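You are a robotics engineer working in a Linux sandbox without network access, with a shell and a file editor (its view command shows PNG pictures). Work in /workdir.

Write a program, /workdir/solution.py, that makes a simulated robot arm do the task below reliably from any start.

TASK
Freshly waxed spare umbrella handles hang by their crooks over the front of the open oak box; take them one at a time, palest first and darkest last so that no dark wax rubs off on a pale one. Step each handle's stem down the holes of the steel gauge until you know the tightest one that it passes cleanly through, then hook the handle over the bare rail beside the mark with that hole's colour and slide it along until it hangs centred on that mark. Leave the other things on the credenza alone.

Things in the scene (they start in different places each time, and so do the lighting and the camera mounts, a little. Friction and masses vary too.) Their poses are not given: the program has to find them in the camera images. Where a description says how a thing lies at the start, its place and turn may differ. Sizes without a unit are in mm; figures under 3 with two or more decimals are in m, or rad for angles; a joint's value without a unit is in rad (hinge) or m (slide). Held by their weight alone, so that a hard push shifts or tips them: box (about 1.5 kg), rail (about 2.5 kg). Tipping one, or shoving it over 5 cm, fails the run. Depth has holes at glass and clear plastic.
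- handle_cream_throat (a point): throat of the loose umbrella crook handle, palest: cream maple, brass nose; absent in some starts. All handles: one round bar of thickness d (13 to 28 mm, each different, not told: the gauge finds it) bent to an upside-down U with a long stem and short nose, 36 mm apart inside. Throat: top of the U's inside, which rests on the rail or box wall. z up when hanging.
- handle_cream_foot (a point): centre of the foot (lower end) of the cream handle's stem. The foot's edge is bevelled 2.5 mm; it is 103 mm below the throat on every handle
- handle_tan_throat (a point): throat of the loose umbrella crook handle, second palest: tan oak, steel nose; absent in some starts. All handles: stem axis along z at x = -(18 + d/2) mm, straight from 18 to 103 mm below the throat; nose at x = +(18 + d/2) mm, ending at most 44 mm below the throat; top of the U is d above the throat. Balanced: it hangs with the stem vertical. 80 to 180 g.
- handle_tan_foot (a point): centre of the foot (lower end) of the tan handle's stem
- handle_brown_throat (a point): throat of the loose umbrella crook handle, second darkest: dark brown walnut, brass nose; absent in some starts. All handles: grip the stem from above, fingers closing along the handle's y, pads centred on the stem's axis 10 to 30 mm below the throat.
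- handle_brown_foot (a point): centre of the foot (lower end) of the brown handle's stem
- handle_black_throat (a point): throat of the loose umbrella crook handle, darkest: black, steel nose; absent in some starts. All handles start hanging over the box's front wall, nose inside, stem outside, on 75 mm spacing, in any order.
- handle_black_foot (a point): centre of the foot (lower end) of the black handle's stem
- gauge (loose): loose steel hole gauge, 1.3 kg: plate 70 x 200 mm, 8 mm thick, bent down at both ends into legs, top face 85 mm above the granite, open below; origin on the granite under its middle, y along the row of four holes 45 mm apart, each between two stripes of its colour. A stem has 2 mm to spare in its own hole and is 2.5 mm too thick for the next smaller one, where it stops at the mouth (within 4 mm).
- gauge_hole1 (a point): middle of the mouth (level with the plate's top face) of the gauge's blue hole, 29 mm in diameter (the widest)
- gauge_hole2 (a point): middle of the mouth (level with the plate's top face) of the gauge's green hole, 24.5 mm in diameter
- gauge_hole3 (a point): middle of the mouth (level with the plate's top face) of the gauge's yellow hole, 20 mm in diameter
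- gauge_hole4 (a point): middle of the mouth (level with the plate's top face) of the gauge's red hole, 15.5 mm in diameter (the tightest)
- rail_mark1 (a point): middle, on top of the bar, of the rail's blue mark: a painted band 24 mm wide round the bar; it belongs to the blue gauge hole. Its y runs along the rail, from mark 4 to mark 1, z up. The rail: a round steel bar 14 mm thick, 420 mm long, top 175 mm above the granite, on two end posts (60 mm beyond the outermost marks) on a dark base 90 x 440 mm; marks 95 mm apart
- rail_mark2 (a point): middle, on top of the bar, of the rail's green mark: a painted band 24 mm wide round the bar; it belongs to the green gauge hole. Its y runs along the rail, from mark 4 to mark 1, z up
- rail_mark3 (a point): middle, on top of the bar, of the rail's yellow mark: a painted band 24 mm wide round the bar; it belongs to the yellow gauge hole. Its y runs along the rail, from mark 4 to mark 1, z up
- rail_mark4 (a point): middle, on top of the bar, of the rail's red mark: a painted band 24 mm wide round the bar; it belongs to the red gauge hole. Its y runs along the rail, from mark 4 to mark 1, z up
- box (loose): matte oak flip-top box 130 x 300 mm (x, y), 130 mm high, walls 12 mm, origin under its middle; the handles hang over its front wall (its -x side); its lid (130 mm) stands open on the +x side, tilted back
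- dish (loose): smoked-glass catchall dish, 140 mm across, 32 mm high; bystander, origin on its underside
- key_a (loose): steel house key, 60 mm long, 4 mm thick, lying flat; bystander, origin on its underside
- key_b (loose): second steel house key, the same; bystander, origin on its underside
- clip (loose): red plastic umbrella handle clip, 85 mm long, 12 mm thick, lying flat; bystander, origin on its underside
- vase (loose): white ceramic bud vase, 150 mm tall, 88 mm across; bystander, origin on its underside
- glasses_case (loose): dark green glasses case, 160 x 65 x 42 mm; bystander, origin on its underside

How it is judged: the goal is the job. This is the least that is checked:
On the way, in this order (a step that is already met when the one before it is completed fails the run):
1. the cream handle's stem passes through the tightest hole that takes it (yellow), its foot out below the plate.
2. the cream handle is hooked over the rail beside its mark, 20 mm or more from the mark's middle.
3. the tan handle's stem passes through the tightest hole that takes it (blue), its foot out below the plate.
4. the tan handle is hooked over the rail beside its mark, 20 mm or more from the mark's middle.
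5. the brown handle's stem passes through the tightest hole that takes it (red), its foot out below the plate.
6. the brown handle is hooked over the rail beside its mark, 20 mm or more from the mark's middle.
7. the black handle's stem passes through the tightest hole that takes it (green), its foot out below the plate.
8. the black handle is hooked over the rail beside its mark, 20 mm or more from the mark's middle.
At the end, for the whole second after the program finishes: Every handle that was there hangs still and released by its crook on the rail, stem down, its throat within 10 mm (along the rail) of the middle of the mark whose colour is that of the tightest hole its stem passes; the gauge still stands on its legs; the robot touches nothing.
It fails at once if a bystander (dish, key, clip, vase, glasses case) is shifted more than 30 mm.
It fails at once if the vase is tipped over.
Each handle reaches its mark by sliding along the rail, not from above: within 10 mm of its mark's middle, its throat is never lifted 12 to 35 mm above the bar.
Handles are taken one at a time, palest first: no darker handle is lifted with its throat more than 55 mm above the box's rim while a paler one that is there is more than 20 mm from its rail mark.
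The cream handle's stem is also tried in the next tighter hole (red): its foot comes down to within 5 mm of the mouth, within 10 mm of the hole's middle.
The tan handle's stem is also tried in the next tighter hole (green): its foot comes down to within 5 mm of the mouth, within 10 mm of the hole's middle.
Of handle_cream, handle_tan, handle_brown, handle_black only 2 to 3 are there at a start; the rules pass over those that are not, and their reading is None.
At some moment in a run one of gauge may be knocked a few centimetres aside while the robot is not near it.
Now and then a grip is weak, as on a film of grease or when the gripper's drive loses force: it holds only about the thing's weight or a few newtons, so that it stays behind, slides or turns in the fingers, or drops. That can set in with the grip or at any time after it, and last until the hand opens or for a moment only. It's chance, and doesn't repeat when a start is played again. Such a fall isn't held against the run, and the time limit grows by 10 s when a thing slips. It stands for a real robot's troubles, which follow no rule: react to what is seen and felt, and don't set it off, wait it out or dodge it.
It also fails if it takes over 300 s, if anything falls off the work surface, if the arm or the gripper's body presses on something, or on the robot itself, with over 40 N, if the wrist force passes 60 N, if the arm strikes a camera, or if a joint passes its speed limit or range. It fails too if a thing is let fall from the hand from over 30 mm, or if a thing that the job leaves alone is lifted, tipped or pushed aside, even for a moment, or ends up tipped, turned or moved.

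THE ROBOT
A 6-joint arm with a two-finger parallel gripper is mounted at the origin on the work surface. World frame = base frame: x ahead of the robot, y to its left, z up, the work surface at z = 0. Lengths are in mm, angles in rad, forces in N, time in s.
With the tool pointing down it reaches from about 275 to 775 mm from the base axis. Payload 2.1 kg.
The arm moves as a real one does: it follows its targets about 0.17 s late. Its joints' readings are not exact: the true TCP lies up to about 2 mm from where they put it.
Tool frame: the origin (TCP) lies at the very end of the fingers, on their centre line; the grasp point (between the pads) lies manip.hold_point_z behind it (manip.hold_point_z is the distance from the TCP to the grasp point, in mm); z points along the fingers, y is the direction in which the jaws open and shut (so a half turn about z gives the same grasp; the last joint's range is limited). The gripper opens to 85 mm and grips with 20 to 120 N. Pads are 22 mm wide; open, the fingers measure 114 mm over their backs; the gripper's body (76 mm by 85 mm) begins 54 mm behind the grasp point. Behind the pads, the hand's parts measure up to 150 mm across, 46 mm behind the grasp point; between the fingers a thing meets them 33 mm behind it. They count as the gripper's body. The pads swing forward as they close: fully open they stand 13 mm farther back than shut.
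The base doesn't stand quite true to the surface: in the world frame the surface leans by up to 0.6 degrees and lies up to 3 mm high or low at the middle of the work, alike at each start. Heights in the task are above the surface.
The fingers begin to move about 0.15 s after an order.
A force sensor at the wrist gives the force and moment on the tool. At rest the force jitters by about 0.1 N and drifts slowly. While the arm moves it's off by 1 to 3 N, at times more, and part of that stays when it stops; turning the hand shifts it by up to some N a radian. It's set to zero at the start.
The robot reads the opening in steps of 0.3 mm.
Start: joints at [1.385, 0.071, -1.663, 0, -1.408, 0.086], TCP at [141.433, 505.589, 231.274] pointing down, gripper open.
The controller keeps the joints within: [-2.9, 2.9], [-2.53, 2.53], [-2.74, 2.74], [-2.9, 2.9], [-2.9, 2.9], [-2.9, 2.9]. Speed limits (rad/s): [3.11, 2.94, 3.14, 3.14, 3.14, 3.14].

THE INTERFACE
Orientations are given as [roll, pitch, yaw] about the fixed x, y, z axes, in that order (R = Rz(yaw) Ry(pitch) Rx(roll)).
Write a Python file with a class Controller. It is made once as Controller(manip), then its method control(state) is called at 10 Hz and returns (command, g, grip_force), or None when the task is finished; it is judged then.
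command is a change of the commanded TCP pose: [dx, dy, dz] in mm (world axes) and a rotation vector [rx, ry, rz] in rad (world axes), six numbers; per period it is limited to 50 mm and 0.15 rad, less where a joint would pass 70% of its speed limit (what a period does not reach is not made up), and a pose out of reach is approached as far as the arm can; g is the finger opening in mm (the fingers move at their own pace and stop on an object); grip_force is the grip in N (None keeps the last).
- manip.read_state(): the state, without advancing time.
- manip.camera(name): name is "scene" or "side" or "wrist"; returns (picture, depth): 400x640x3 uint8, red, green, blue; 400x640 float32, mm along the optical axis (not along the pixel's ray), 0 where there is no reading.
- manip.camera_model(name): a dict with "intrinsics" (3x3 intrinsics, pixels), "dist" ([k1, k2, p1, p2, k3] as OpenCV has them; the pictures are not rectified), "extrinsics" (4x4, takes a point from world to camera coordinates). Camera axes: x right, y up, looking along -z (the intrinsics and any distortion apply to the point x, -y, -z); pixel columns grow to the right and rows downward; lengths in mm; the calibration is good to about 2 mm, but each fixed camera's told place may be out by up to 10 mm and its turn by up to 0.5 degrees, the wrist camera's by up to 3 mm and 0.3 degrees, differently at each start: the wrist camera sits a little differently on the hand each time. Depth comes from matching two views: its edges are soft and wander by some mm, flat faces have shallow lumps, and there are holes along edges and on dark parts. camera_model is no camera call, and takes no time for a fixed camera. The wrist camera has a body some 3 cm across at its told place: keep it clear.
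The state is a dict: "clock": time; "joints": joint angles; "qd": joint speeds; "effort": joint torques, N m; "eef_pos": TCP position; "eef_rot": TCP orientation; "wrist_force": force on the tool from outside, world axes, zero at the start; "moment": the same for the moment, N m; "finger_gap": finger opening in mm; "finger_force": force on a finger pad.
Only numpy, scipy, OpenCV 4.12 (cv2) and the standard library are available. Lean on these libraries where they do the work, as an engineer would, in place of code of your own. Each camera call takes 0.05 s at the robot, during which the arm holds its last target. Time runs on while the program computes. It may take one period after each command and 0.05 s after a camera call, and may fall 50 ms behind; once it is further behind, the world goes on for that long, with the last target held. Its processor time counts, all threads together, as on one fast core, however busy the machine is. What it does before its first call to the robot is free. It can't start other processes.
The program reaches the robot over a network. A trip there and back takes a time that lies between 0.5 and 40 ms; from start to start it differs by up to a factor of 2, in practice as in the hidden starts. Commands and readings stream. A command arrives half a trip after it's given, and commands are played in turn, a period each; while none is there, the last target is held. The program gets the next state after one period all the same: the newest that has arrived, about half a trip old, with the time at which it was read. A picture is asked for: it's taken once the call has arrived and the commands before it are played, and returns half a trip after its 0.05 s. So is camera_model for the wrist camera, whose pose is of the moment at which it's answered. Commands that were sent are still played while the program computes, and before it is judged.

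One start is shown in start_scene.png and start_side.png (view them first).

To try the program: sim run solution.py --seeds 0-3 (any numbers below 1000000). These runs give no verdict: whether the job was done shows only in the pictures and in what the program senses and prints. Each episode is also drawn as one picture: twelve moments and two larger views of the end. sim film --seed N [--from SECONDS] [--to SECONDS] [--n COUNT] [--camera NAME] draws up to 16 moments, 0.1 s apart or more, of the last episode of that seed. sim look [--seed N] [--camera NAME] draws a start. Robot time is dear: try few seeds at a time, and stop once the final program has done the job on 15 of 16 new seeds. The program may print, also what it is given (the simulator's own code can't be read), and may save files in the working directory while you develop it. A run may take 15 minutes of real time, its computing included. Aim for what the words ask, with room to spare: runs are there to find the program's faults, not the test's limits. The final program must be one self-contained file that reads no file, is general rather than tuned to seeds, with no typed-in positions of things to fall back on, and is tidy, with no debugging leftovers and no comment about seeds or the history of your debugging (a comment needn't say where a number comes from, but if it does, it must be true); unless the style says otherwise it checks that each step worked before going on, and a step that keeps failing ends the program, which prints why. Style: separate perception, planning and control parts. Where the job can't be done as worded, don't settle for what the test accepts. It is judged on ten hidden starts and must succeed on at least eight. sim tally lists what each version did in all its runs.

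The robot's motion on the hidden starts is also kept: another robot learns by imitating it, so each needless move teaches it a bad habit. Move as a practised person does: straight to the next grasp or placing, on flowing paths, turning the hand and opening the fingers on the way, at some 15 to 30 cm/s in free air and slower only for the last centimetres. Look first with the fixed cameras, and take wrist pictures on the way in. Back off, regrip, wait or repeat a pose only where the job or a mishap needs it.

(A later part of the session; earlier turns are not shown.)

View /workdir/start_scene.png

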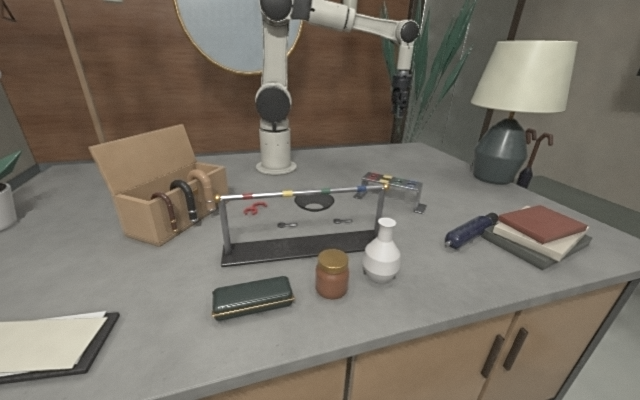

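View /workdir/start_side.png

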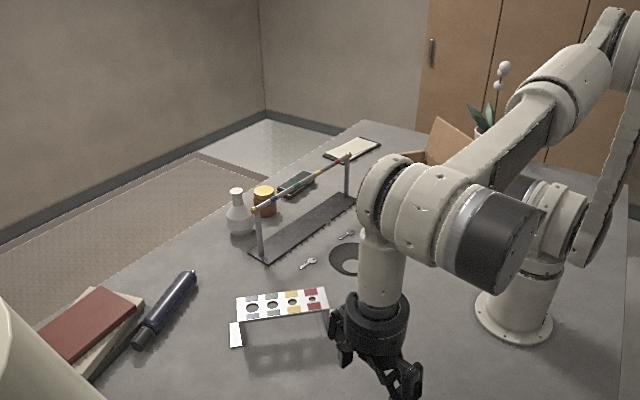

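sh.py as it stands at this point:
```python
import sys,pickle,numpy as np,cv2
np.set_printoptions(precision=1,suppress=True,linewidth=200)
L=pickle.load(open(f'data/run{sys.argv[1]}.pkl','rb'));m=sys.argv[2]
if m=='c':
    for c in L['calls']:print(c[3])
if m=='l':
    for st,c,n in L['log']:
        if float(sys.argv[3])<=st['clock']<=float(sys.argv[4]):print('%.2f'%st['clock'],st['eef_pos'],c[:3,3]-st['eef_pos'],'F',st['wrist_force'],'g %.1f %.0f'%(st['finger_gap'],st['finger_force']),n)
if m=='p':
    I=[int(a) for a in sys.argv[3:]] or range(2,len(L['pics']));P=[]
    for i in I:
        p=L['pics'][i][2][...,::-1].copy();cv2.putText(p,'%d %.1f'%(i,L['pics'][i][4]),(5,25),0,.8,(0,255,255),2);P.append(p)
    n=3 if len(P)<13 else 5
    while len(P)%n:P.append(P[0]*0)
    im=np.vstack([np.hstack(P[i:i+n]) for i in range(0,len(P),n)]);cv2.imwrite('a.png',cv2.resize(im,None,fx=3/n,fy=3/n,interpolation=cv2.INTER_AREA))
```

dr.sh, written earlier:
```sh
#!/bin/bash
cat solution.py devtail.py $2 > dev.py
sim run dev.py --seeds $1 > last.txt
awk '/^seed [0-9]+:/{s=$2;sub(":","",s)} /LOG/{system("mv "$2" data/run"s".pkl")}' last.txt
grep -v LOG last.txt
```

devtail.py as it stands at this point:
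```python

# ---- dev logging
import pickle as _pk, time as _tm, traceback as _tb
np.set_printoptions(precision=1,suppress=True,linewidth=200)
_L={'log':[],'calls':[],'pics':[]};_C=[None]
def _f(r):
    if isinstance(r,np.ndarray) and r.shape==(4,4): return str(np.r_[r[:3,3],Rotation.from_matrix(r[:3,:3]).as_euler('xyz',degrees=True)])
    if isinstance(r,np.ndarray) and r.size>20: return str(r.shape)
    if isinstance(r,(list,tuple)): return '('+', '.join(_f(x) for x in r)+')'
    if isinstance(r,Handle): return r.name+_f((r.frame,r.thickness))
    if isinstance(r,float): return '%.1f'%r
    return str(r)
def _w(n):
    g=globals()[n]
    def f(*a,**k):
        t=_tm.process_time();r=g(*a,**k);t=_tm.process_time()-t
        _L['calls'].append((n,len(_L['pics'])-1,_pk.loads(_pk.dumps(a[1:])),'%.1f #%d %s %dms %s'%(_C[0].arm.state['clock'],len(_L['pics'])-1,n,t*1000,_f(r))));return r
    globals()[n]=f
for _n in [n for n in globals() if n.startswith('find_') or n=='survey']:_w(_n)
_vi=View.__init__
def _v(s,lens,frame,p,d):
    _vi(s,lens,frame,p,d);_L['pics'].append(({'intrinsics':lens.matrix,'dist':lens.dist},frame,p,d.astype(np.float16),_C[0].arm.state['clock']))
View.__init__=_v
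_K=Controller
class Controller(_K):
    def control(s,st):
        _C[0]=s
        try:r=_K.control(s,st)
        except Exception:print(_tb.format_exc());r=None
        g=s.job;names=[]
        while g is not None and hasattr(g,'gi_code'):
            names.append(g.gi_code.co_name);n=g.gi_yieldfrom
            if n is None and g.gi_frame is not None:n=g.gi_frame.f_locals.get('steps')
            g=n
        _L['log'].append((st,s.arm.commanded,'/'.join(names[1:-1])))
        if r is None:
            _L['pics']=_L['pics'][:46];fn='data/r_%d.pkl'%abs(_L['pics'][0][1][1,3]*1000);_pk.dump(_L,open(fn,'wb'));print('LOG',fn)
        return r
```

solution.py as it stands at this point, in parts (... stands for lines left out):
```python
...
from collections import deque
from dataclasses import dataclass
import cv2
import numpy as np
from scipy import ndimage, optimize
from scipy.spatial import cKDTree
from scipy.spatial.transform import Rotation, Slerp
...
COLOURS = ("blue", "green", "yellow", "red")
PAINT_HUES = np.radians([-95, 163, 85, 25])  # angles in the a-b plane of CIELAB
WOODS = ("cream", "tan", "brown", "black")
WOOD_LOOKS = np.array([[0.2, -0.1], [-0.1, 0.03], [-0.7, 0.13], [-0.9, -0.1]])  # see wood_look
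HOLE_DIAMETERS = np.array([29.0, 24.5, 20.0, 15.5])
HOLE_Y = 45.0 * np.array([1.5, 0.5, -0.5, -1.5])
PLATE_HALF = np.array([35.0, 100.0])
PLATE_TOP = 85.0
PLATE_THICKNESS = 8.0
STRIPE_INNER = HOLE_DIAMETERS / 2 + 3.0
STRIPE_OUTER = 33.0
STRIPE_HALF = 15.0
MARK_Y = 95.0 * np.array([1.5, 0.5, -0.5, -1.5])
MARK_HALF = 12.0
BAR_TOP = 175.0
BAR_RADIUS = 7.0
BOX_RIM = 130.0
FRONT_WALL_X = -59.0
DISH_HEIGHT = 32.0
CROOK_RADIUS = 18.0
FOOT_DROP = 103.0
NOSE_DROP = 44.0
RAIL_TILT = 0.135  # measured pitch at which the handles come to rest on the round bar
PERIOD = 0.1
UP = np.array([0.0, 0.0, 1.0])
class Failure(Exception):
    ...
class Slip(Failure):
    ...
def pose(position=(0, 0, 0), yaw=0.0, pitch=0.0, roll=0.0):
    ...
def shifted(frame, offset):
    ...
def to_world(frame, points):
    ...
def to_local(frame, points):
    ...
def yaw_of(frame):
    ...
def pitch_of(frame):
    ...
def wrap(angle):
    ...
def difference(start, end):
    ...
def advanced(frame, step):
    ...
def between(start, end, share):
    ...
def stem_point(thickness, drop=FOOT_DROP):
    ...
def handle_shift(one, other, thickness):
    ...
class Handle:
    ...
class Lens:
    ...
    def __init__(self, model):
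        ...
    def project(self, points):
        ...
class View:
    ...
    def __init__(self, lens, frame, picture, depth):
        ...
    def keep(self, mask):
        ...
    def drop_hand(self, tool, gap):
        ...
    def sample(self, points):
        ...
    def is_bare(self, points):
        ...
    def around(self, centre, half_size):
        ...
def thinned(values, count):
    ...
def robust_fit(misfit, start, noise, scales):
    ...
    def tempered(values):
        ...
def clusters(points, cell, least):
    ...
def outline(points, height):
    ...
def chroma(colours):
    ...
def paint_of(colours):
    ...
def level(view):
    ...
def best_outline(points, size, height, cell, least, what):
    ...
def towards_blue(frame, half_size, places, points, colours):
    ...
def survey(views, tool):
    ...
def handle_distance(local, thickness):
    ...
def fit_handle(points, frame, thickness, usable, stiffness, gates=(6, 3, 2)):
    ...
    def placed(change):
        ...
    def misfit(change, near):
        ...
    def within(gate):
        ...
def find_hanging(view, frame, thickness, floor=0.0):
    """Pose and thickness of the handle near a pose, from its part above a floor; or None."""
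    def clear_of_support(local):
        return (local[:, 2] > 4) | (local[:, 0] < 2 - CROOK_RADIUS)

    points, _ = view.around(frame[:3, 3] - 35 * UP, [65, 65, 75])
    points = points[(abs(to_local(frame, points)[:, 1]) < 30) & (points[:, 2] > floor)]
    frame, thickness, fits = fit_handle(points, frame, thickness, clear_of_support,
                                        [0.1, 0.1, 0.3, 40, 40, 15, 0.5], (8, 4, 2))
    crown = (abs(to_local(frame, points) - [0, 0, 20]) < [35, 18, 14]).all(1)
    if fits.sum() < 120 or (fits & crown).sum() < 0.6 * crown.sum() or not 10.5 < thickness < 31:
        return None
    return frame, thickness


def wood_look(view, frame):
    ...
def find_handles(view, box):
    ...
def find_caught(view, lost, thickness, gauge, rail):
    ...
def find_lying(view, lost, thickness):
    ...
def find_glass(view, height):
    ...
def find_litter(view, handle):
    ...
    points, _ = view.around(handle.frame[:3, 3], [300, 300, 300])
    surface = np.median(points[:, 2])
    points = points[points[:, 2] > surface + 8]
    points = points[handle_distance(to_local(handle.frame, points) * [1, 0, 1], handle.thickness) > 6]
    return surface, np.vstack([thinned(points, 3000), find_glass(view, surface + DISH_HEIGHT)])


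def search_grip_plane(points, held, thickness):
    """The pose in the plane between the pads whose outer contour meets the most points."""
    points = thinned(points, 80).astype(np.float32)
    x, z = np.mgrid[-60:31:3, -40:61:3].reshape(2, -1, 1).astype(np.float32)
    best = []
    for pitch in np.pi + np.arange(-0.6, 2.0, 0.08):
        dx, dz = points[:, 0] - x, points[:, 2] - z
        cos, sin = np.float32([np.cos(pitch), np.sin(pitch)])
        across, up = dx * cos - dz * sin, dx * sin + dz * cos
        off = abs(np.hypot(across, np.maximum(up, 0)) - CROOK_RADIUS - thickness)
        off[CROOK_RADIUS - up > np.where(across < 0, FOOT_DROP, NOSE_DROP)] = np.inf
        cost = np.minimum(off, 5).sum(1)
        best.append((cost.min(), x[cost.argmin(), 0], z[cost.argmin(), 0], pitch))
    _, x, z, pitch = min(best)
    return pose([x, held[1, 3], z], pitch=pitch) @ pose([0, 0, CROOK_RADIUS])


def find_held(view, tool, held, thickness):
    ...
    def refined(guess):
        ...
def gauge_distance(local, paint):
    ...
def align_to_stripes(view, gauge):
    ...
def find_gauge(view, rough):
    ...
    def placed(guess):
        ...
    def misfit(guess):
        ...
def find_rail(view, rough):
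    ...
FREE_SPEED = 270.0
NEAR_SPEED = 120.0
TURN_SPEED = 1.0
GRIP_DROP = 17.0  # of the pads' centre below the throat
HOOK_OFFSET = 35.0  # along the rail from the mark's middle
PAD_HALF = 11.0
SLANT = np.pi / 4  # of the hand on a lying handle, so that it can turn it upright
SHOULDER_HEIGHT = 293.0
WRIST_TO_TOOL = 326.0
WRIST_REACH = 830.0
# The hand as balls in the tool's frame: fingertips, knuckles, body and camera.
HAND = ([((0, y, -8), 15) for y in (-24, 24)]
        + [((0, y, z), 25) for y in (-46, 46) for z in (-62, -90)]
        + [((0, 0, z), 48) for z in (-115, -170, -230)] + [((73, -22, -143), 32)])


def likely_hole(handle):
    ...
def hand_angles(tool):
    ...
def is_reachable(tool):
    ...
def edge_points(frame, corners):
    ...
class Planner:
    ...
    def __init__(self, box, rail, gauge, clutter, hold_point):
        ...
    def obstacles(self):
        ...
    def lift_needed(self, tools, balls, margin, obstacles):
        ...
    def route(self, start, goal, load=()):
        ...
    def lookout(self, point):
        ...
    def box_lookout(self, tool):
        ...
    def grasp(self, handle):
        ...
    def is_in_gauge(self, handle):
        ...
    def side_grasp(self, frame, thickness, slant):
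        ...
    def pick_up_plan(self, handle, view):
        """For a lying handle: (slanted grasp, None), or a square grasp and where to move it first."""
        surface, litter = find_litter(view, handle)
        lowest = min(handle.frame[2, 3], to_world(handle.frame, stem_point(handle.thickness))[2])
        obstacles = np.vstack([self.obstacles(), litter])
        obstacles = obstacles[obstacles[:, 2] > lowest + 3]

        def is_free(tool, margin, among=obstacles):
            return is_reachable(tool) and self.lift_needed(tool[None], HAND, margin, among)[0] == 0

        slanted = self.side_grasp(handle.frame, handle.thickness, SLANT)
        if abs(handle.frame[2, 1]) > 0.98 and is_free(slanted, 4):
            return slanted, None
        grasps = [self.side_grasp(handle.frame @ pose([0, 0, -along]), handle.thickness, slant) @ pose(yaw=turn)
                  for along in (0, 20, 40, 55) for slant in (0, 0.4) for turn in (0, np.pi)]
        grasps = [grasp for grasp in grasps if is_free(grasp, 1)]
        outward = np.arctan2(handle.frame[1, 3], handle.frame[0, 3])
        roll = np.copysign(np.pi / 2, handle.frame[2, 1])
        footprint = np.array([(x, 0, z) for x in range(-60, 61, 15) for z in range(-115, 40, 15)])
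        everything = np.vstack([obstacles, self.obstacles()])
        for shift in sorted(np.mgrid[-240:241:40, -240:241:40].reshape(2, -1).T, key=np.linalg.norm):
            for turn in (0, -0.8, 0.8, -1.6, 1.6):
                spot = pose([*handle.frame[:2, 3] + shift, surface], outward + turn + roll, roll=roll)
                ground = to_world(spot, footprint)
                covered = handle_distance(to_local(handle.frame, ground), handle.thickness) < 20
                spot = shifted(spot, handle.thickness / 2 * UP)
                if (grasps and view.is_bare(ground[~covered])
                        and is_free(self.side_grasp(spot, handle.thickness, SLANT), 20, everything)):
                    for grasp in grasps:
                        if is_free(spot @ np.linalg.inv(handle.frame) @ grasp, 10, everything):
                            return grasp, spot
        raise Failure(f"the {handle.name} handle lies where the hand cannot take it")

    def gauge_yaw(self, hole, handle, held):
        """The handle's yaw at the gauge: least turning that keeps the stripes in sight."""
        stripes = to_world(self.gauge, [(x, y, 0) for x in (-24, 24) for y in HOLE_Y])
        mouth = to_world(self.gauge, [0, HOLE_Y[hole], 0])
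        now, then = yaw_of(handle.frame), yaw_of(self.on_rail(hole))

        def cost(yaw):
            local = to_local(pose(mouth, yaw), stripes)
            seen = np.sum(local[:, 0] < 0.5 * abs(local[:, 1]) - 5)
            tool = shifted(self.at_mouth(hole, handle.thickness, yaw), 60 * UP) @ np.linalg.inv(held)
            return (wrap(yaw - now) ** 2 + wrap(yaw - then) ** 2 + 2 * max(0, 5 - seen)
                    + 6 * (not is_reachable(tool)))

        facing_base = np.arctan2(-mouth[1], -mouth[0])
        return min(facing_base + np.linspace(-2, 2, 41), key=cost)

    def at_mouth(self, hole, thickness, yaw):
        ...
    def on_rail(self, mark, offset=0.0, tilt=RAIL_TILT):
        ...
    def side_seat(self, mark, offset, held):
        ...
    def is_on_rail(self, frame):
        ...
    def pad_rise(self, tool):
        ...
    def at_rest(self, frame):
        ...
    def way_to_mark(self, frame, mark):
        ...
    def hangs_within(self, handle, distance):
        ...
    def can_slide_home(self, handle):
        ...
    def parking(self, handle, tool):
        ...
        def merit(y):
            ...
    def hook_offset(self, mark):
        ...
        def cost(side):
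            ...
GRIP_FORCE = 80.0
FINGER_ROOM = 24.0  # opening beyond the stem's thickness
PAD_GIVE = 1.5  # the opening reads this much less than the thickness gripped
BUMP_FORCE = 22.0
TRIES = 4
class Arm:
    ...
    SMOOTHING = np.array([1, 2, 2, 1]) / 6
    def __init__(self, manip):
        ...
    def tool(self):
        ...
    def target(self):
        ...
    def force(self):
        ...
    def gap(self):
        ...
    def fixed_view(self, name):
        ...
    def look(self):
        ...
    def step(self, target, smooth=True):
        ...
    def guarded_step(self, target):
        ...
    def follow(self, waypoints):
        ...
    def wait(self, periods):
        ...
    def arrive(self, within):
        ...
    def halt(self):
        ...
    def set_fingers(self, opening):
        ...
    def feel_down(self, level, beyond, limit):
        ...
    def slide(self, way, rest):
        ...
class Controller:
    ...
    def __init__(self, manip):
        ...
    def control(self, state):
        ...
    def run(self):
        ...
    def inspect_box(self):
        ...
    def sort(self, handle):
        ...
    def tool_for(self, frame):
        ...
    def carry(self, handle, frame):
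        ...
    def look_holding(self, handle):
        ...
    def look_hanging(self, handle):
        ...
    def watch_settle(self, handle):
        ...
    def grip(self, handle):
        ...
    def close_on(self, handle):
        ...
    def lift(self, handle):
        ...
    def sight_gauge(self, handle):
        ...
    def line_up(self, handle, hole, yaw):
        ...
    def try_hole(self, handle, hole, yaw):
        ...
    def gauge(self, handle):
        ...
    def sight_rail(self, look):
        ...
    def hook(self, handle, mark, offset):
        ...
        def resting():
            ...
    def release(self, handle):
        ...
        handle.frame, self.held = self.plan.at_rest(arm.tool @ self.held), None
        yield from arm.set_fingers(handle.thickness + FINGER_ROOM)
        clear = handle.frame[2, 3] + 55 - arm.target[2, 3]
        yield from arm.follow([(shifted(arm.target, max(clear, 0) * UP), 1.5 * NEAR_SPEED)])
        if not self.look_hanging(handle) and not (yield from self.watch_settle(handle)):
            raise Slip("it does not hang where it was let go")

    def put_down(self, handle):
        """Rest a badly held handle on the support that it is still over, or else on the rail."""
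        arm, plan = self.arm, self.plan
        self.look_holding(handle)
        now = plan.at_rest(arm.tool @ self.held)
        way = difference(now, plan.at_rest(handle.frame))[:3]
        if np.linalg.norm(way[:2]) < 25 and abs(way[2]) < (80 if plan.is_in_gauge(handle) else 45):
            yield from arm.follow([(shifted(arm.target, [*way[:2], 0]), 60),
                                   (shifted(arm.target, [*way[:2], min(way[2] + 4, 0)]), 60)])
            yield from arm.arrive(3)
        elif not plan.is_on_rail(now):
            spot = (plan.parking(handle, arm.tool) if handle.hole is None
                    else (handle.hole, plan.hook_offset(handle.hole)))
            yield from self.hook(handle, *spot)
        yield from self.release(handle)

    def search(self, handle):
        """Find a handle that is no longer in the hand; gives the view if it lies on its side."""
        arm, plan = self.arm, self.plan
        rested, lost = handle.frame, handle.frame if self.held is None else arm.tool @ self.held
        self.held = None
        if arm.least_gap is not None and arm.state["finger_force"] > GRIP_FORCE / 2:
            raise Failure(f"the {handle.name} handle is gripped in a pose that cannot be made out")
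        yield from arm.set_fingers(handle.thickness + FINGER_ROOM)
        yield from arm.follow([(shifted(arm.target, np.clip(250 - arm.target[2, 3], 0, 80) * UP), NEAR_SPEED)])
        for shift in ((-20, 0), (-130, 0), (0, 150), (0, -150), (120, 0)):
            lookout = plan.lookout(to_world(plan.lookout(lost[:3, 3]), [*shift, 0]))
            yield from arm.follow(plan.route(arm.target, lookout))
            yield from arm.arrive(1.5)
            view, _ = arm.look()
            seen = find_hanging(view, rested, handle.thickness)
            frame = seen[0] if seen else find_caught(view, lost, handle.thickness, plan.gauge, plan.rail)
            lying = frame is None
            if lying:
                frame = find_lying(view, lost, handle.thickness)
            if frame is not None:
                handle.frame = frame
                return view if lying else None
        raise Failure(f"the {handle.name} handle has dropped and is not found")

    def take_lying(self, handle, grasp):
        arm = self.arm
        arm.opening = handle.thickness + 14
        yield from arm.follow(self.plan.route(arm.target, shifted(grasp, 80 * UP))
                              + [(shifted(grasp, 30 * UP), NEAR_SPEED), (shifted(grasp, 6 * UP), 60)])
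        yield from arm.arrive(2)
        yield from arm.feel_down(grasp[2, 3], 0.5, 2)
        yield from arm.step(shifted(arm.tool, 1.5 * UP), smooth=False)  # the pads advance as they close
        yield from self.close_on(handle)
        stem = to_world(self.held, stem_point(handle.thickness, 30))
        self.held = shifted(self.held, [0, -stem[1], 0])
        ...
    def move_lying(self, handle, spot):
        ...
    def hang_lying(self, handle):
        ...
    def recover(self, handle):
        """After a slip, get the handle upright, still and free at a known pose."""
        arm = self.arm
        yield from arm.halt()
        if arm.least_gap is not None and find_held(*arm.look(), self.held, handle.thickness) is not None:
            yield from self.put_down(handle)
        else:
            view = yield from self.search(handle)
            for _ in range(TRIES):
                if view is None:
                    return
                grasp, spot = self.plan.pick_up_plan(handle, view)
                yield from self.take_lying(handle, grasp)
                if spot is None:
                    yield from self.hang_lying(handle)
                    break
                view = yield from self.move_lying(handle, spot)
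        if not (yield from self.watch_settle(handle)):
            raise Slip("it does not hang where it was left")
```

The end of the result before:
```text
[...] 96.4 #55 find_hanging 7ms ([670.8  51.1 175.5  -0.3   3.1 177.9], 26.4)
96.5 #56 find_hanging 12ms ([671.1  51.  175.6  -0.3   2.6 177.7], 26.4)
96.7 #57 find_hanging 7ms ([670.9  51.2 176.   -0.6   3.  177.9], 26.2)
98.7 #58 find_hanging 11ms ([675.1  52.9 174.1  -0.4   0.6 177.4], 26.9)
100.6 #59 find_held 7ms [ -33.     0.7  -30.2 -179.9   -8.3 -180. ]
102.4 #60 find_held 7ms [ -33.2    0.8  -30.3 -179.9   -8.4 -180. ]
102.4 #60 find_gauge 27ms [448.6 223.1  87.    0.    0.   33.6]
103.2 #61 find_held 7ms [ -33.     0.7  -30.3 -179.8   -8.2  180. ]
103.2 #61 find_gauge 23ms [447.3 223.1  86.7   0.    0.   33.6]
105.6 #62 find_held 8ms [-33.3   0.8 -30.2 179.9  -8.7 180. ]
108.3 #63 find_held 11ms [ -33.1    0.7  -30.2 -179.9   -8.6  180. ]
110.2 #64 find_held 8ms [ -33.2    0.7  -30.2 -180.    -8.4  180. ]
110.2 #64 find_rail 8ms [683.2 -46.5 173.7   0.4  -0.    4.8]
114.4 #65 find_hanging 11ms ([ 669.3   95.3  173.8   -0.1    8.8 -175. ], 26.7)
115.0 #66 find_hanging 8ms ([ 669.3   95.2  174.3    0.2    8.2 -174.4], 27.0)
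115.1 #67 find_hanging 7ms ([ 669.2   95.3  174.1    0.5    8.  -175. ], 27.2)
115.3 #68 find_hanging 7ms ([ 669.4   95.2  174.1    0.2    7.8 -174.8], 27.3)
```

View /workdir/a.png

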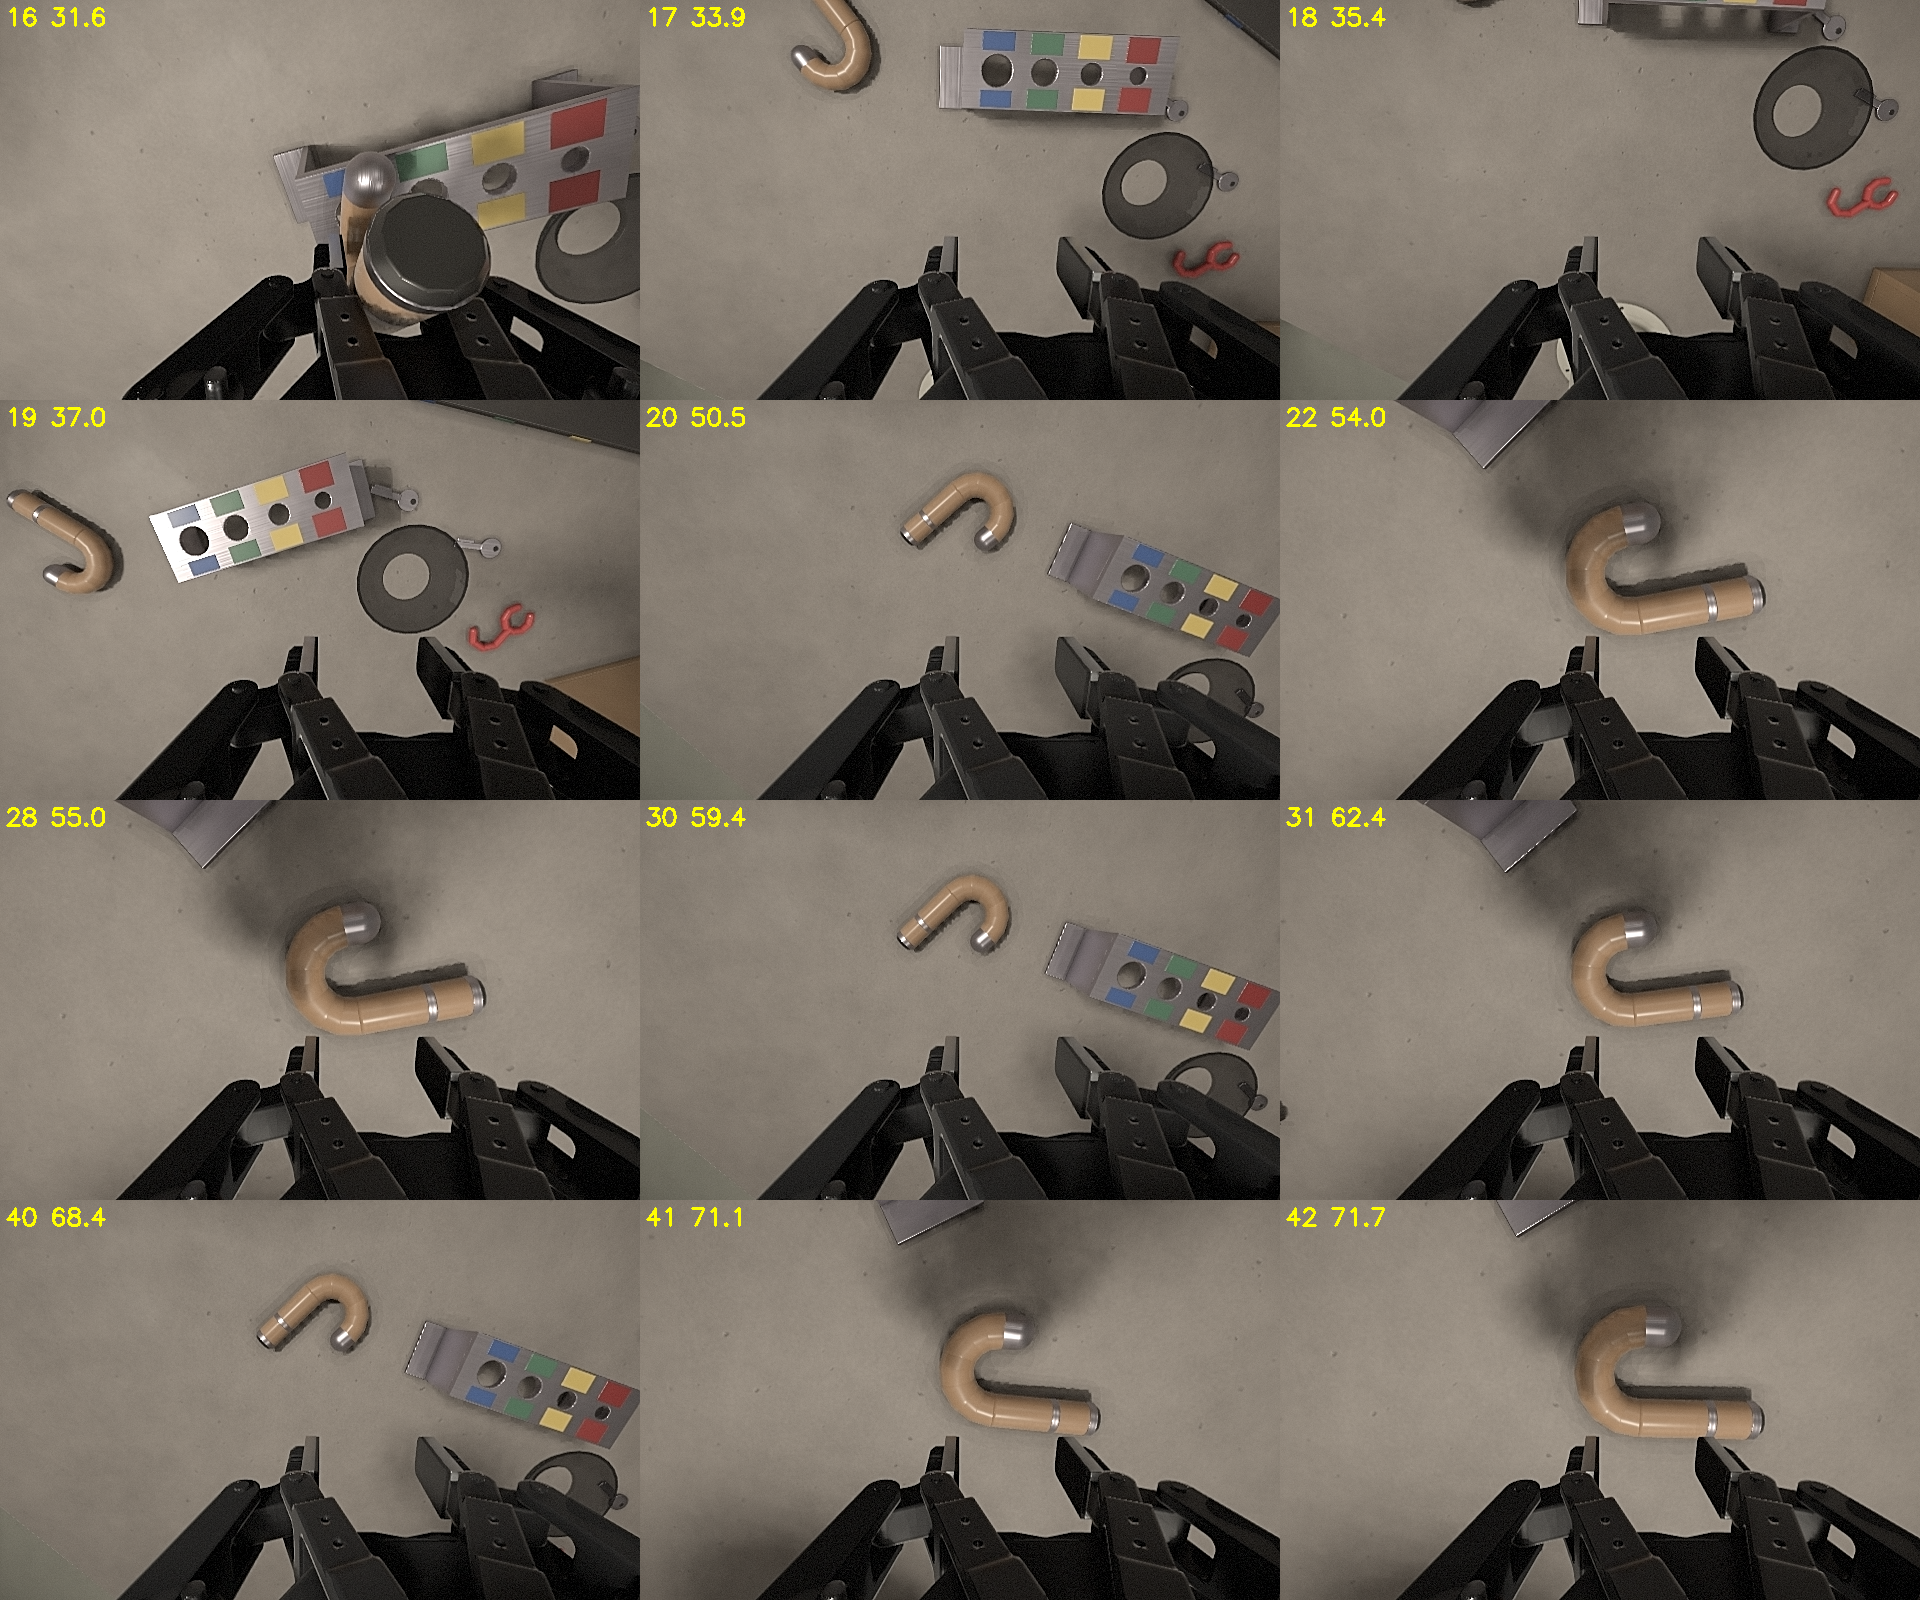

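```bash
cd /workdir; cat edh.py - > ed8.py <<'E'
rep('''    if fits.sum() < 120 or (fits & crown).sum() < 0.6 * crown.sum() or not 10.5 < thickness < 31:
        return None
    return frame, thickness
''','''    if fits.sum() < 120 or (fits & crown).sum() < 0.6 * crown.sum():
        return None
    return (frame, thickness) if 10.5 < thickness < 31 and frame[2, 2] > 0.7 else None
''')
rep('''        if arm.least_gap is not None and arm.state["finger_force"] > GRIP_FORCE / 2:
            raise Failure(f"the {handle.name} handle is gripped in a pose that cannot be made out")
''','')
rep("sorted(np.mgrid[-240:241:40, -240:241:40].reshape(2, -1).T, key=np.linalg.norm):","NEARBY:")
rep("# The hand as balls","NEARBY = sorted(np.mgrid[-280:281:40, -280:281:40].reshape(2, -1).T, key=np.linalg.norm)\n# The hand as balls")
rep('''    def gauge_yaw''','''    def bare_spot(self, view, tool):
        """The upright tool with its tip on the nearest open patch of the surface, or None."""
        surface = np.median(view.points[abs(view.points[:, 2]) < 12, 2])
        patch = np.array([(x, y, 0) for x in range(-75, 76, 15) for y in range(-75, 76, 15)])
        obstacles = self.obstacles()
        for x, y in tool[:2, 3] + NEARBY:
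            spot = pose([x, y, surface], np.arctan2(y, x), roll=np.pi)
            if (380 < np.hypot(x, y) < 640 and view.is_bare(to_world(spot, patch))
                    and self.lift_needed(spot[None], [((0, 0, 0), 0)], 135, obstacles)[0] == 0):
                return spot
        return None

    def gauge_yaw''')
cut("    def put_down","    def search",'''    def put_down(self, handle):
        """Rest a badly held handle on the support that it is over, or on the rail, if it can hang."""
        arm, plan = self.arm, self.plan
        held = find_held(*arm.look(), self.held, handle.thickness)
        if held is None:
            return False
        self.held = held
        now = plan.at_rest(arm.tool @ held)
        way = difference(now, plan.at_rest(handle.frame))[:3]
        if not plan.is_on_rail(now) and abs(wrap(pitch_of(held) - np.pi)) > 0.85:
            return False
        if np.linalg.norm(way[:2]) < 25 and abs(way[2]) < (80 if plan.is_in_gauge(handle) else 45):
            yield from arm.follow([(shifted(arm.target, [*way[:2], 0]), 60),
                                   (shifted(arm.target, [*way[:2], min(way[2] + 4, 0)]), 60)])
            yield from arm.arrive(3)
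        elif not plan.is_on_rail(now):
            spot = (plan.parking(handle, arm.tool) if handle.hole is None
                    else (handle.hole, plan.hook_offset(handle.hole)))
            yield from self.hook(handle, *spot)
        yield from self.release(handle)
        return True

    def look_about(self, point, shift, load=()):
        """A wide view of the surface, shifted from a point outwards and sideways."""
        arm, plan = self.arm, self.plan
        lookout = plan.lookout(to_world(plan.lookout(point), [*shift, 0]))
        yield from arm.follow(plan.route(arm.target, shifted(lookout, 70 * bool(load) * UP), load))
        yield from arm.arrive(1.5)
        return arm.look()[0]

    def lay_down(self, handle):
        """Lower a handle that has turned too far to be hung until it meets the surface."""
        arm, plan = self.arm, self.plan
        start, load = arm.tool[:3, 3], [(-70, 0, 40), (0, 0, 85), (70, 0, 40)]
        for shift in SEARCH_SHIFTS:
            spot = plan.bare_spot((yield from self.look_about(start, shift, load)), arm.tool)
            if spot is not None:
                break
        else:
            raise Failure(f"there is no room to lay the {handle.name} handle down")
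        yield from arm.follow(plan.route(arm.target, shifted(spot, 130 * UP), load)
                              + [(shifted(spot, 95 * UP), 60)])
        yield from arm.arrive(2)
        yield from arm.feel_down(spot[2, 3] + 20, 0, 2.5)

''')
cut("        for shift in ((-20, 0)","            seen = find_hanging(view, rested",'''        for shift in SEARCH_SHIFTS:
            view = yield from self.look_about(lost[:3, 3], shift)
''')
rep("TRIES = 4\n","SEARCH_SHIFTS = ((0, 0), (-130, 0), (0, -150), (0, 150), (130, 0))\nTRIES = 4\n")
rep('''        if arm.least_gap is not None and find_held(*arm.look(), self.held, handle.thickness) is not None:
            yield from self.put_down(handle)
        else:
''','''        if arm.least_gap is None or not (yield from self.put_down(handle)):
            if arm.least_gap is not None and arm.state["finger_force"] > 0.2:
                yield from self.lay_down(handle)
''')
rep('''        yield from arm.follow(plan.route(arm.target, shifted(lookout, 70 * bool(load) * UP), load))
''','''        yield from arm.follow(plan.route(arm.target, lookout, load)[:-1])  # ends above any obstacle there
''')
open('solution.py','w').write(s)
E
python3 ed8.py; sed -i 's/_pk.loads(_pk.dumps(a\[1:\]))/[x for x in a[1:] if not isinstance(x,Handle)]/' devtail.py; cat > events.txt <<'E'
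{1:[(1,'gauge/carry',8,1.5,2)],
 3:[(0,'hook/follow',2,2.0,1),(1,'gauge/carry',10,1.56,2)],
 5:[(1,'try_hole/follow',1,1.47,999)]}
E
./dr.sh 1,3,5 inj.py; for s in 1 3 5; do echo == $s; python3 sh.py $s c| cut -c1-100 | tail -n +12|grep -v hanging; done
```

```text
seed 1: ran (40.64 s, 0.33 s of it while the program computed)
  peaks (forces smoothed over 0.04 s; joint_speed as a share of its limit): {'wrist_N': 9.74, 'joint_speed': 0.34}
  printed:
    The cream handle passes the yellow hole.
    The cream handle stops at the red hole.
    The cream handle hangs 0.2 mm from the yellow mark's middle.
    INJECT (1, 'gauge/carry', 8, 1.5, 2) 25.1
    The tan handle passes the blue hole.
    The tan handle stops at the green hole.
    The tan handle hangs 1.7 mm from the blue mark's middle.
seed 3: ran (39.51 s, 0.07 s of it while the program computed)
  peaks (forces smoothed over 0.04 s; joint_speed as a share of its limit): {'wrist_N': 34.47, 'joint_speed': 0.26}
  printed:
    The cream handle passes the yellow hole.
    The cream handle stops at the red hole.
    INJECT (0, 'hook/follow', 2, 2.0, 1) 16.6
    The cream handle needs a new grip: it left the fingers.
    The cream handle needs a new grip: the hand bumped into something.
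    The cream handle needs a new grip: the hand bumped into something.
    The cream handle needs a new grip: the hand bumped into something.
    The cream handle needs a new grip: the hand bumped into something.
    The cream handle needs a new grip: the hand bumped into something.
    Stopped: the cream handle keeps failing to reach its mark.
seed 5: stopped at 31.86 s: the arm or the gripper's body pressed on something with over 40 N (gripper body on handle_tan_c1) (31.86 s, 0.06 s of it while the program computed)
  peaks (forces smoothed over 0.04 s; joint_speed as a share of its limit): {'wrist_N': 16.32, 'joint_speed': 0.26}
  printed:
    The cream handle passes the yellow hole.
    The cream handle stops at the red hole.
    The cream handle hangs 0.3 mm from the yellow mark's middle.
    INJECT (1, 'try_hole/follow', 1, 1.47, 999) 28.8
seed 1 drawn, picture: /workdir/pics/film_36_1.png
seed 3 drawn, picture: /workdir/pics/film_36_3.png
seed 5 drawn, picture: /workdir/pics/film_36_5.png
3 run
== 1
14.0 #8 find_held 8ms [ -28.8   -2.1  -30.4 -179.6   -7.7  179.9]
16.2 #9 find_held 8ms [ -28.7   -2.   -30.3 -179.8   -7.6  179.9]
16.2 #9 find_rail 8ms [624.2 111.4 176.7   0.3   0.   -3.5]
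24.4 #12 find_held 24ms [ -34.2   -2.2  -29.8 -179.8   -8.   180. ]
26.4 #13 find_held 8ms [ -34.2   -2.1  -29.1 -179.8   -9.3  180. ]
26.4 #13 find_gauge 40ms [ 386.7  286.5   89.7    0.     0.  -119.5]
27.3 #14 find_held 16ms [ -34.2   -2.1  -29.2 -179.6   -9.2  180. ]
27.3 #14 find_gauge 51ms [ 386.3  286.6   89.8    0.     0.  -119.3]
29.7 #15 find_held 11ms [ -34.2   -2.1  -29.2 -179.8   -9.3  179.9]
32.5 #16 find_held 14ms [ -34.1   -2.2  -29.2 -179.5   -9.   179.9]
34.2 #17 find_held 15ms [ -34.2   -2.1  -29.1 -179.5   -9.2  179.9]
34.2 #17 find_rail 11ms [623.7 111.9 176.5   0.3   0.   -3.5]
== 3
14.4 #8 find_held 7ms [ -29.1    0.2  -30.7  179.6   -7.6 -180. ]
16.5 #9 find_held 11ms [ -28.9    0.2  -30.5  179.6   -7.5 -180. ]
16.5 #9 find_rail 7ms [657.1  43.5 176.4   0.4   0.    3.2]
19.4 #10 find_caught 19ms [ 655.5   27.5  174.6    0.2    7.3 -156.4]
== 5
Traceback (most recent call last):
  File "/workdir/sh.py", line 3, in <module>
    L=pickle.load(open(f'data/run{sys.argv[1]}.pkl','rb'));m=sys.argv[2]
ModuleNotFoundError: No module named 'program'
```

```bash
cd /workdir; python3 sh.py 3 c | tail -12; python3 sh.py 3 l 19.4 23.5; python3 sh.py 3 p 10 11 12;  sim film --seed 5 --from 30.4 --to 31.86 --n 12 --camera wrist; sim film --seed 3 --from 20.3 --to 22 --n 8 --camera wrist
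```

View /workdir/pics/part_4_5.png

View /workdir/pics/part_5_3.png

```text
19.4 #10 find_hanging 10ms None
19.4 #10 find_hanging 19ms ([ 655.5   27.5  174.6    0.2    7.3 -156.4], 19.2)
19.4 #10 find_caught 19ms [ 655.5   27.5  174.6    0.2    7.3 -156.4]
20.1 #11 find_hanging 16ms ([ 654.8   28.2  174.2   -0.3    7.6 -155.5], 19.8)
23.5 #12 find_hanging 11ms ([ 655.6   27.8  174.9   -2.     7.6 -157.5], 19.0)
24.2 #13 find_hanging 15ms ([ 648.7   26.   174.1   -1.8   30.7 -157.7], 17.8)
27.6 #14 find_hanging 12ms ([ 649.5   25.1  173.6   -1.6   30.7 -157.8], 18.1)
28.4 #15 find_hanging 16ms ([ 648.8   26.1  174.5   -1.8   30.4 -157.9], 17.5)
31.8 #16 find_hanging 11ms ([ 649.9   25.   174.2   -1.8   30.  -156.8], 17.7)
32.6 #17 find_hanging 7ms ([ 649.5   26.   174.2   -1.7   30.  -156.9], 17.7)
36.0 #18 find_hanging 15ms ([ 650.2   24.9  174.2   -1.7   28.9 -156.6], 17.7)
36.8 #19 find_hanging 15ms ([ 649.4   25.5  174.2   -1.2   28.6 -155.9], 18.0)
19.45 [590.9  28.2 249.9] [14.7  1.7  0.5] F [-0.4 -0.7  0.1] g 41.9 0 sort/grip/follow/guarded_step
19.55 [592.9  28.5 250.3] [31.5  3.6  0.6] F [ 0.9 -0.3 -0.6] g 41.9 0 sort/grip/follow/guarded_step
19.65 [600.5  29.5 251.8] [46.5  5.3 -0.2] F [0.  0.1 0.9] g 41.9 0 sort/grip/follow/guarded_step
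19.75 [614.7  31.3 252.6] [51.4  5.8 -2.3] F [-0.4 -1.4  0.7] g 41.9 0 sort/grip/follow/guarded_step
19.85 [634.   33.7 252.8] [43.6  4.7 -7.4] F [ 1.5 -1.5 -0.9] g 41.9 0 sort/grip/follow/guarded_step
19.95 [653.8  36.2 251. ] [ 27.9   2.7 -14.3] F [-2.1 -0.9 -0.2] g 41.9 0 sort/grip/follow/guarded_step
20.05 [669.   38.1 246.3] [ 12.8   1.  -20.4] F [-0.1  0.3 -0.1] g 41.9 0 sort/grip/follow/guarded_step
20.21 [679.2  39.1 236.1] [  2.4   0.3 -21.2] F [-0.3 -0.3 -0.7] g 41.9 0 sort/grip/follow/guarded_step
20.31 [681.5  39.3 231.5] [ -0.2   0.6 -27.8] F [-1.2  0.3 -0.5] g 41.9 0 sort/grip/follow/guarded_step
20.41 [681.8  39.5 223.1] [ -0.7   0.7 -30.5] F [-0.4 -1.1 -0.4] g 41.9 0 sort/grip/follow/guarded_step
20.51 [681.6  39.8 212. ] [ -0.5   0.5 -30.7] F [-0.9 -0.6  1.5] g 41.9 0 sort/grip/follow/guarded_step
20.61 [681.3  40.1 200.5] [ -0.3   0.2 -30.3] F [0.7 0.2 0.8] g 41.9 0 sort/grip/follow/guarded_step
20.71 [681.3  40.2 189.1] [ -0.2   0.1 -30.1] F [-1.2 -1.8 -0.8] g 41.9 0 sort/grip/follow/guarded_step
20.81 [681.3  40.3 177.7] [ -0.2   0.  -28. ] F [ 0.1 -0.6 -0.5] g 41.9 0 sort/grip/arrive/guarded_step
20.91 [681.6  40.4 167. ] [0.6 0.2 1.9] F [ 6.7  2.1 21.1] g 41.9 8 sort/grip/arrive/guarded_step
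21.01 [683.4  40.9 159.6] [-1.2 -0.3  9.3] F [9.5 3.1 8.6] g 41.9 5 sort/grip/arrive/guarded_step/wait
21.11 [682.3  40.9 160.5] [-0.1 -0.3  8.4] F [ 3.9 -0.2 -5.5] g 41.9 2 sort/grip/arrive/guarded_step/wait
21.21 [682.4  40.9 164.2] [-0.2 -0.3  4.7] F [ 5.7 -1.  -4.4] g 41.9 2 sort/grip/arrive/guarded_step/wait
21.31 [682.8  40.9 166.4] [-0.5 -0.4  2.6] F [ 4.8 -0.4 -2.1] g 41.9 2 sort/grip/arrive/guarded_step/wait
21.41 [682.5  40.9 167.1] [-0.3 -0.3  1.8] F [ 4.8 -0.6 -1.4] g 41.9 2 sort/recover/search/set_fingers
21.51 [682.2  40.8 167.9] [-0.  -0.3  1. ] F [ 3.3 -0.3 -0.5] g 41.9 1 sort/recover/search/set_fingers
21.61 [682.   40.8 168.4] [ 0.2 -0.3  0.5] F [ 1.7 -0.6 -0.7] g 41.9 1 sort/recover/search/set_fingers
21.71 [681.9  40.8 168.7] [ 0.3 -0.3  2.1] F [ 1.3 -0.4 -0.5] g 41.9 0 sort/recover/search/follow/guarded_step
21.81 [681.9  40.8 168.9] [ 0.3 -0.3  7.6] F [ 0.7 -0.4 -0.1] g 41.9 0 sort/recover/search/follow/guarded_step
21.91 [681.8  40.8 170. ] [ 0.4 -0.2 16.1] F [ 0.3  0.  -0.9] g 41.9 0 sort/recover/search/follow/guarded_step
22.01 [681.8  40.8 173.7] [ 0.4 -0.3 23.7] F [ 0.1  0.2 -1.2] g 41.9 0 sort/recover/search/follow/guarded_step
22.11 [682.   40.8 181.1] [ 0.2 -0.3 27.8] F [ 0.5 -1.4 -1.3] g 41.9 0 sort/recover/search/follow/guarded_step
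22.21 [682.3  40.9 191.3] [-0.1 -0.3 29. ] F [ 0.1 -0.3 -0.9] g 41.9 0 sort/recover/search/follow/guarded_step
22.31 [682.4  40.9 202.6] [-0.2 -0.3 29.2] F [-1.3  0.2 -0.1] g 41.9 0 sort/recover/search/follow/guarded_step
22.41 [682.5  40.8 213.9] [-3.9 -0.9 27.5] F [-0.8  0.3  0.1] g 41.9 0 sort/recover/search/look_about/follow/guarded_step
22.51 [682.3  40.8 224.9] [-14.7  -2.7  22.2] F [-0.8  0.1  0.7] g 41.9 0 sort/recover/search/look_about/follow/guarded_step
22.61 [680.2  40.5 234.6] [-30.9  -5.6  14.7] F [ 1.  -0.9  0.3] g 41.9 0 sort/recover/search/look_about/follow/guarded_step
22.71 [673.5  39.6 242.3] [-46.   -8.3   7.3] F [ 1.3 -0.6  1. ] g 41.9 0 sort/recover/search/look_about/follow/guarded_step
22.81 [659.5  37.2 246.8] [-50.1  -9.1   3. ] F [ 0.2 -0.6 -0.2] g 41.9 0 sort/recover/search/look_about/arrive/guarded_step
22.91 [640.9  33.9 249.5] [-42.4  -7.6   0.5] F [-0.4  0.7  0.9] g 41.9 0 sort/recover/search/look_about/arrive/guarded_step
23.01 [622.   30.6 251.6] [-27.1  -5.   -1.6] F [ 1.3 -1.2 -1. ] g 41.9 0 sort/recover/search/look_about/arrive/guarded_step
23.11 [607.4  28.1 253. ] [-12.6  -2.4  -3. ] F [-1.7  0.1 -0.7] g 41.9 0 sort/recover/search/look_about/arrive/guarded_step
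23.21 [599.3  26.7 253.4] [-4.4 -1.  -3.4] F [-0.1 -0.4  0.5] g 41.9 0 sort/recover/search/look_about/arrive/guarded_step
23.31 [596.4  26.1 252.4] [-1.6 -0.4 -2.4] F [ 0.9 -0.5 -0.2] g 41.9 0 sort/recover/search/look_about/arrive/guarded_step
23.41 [595.6  25.9 250.8] [ 2.9  0.3 -0.7] F [ 0.3 -0.8 -0.7] g 41.9 0 sort/grip/follow/guarded_step
picture: /workdir/pics/part_4_5.png
picture: /workdir/pics/part_5_3.png
```

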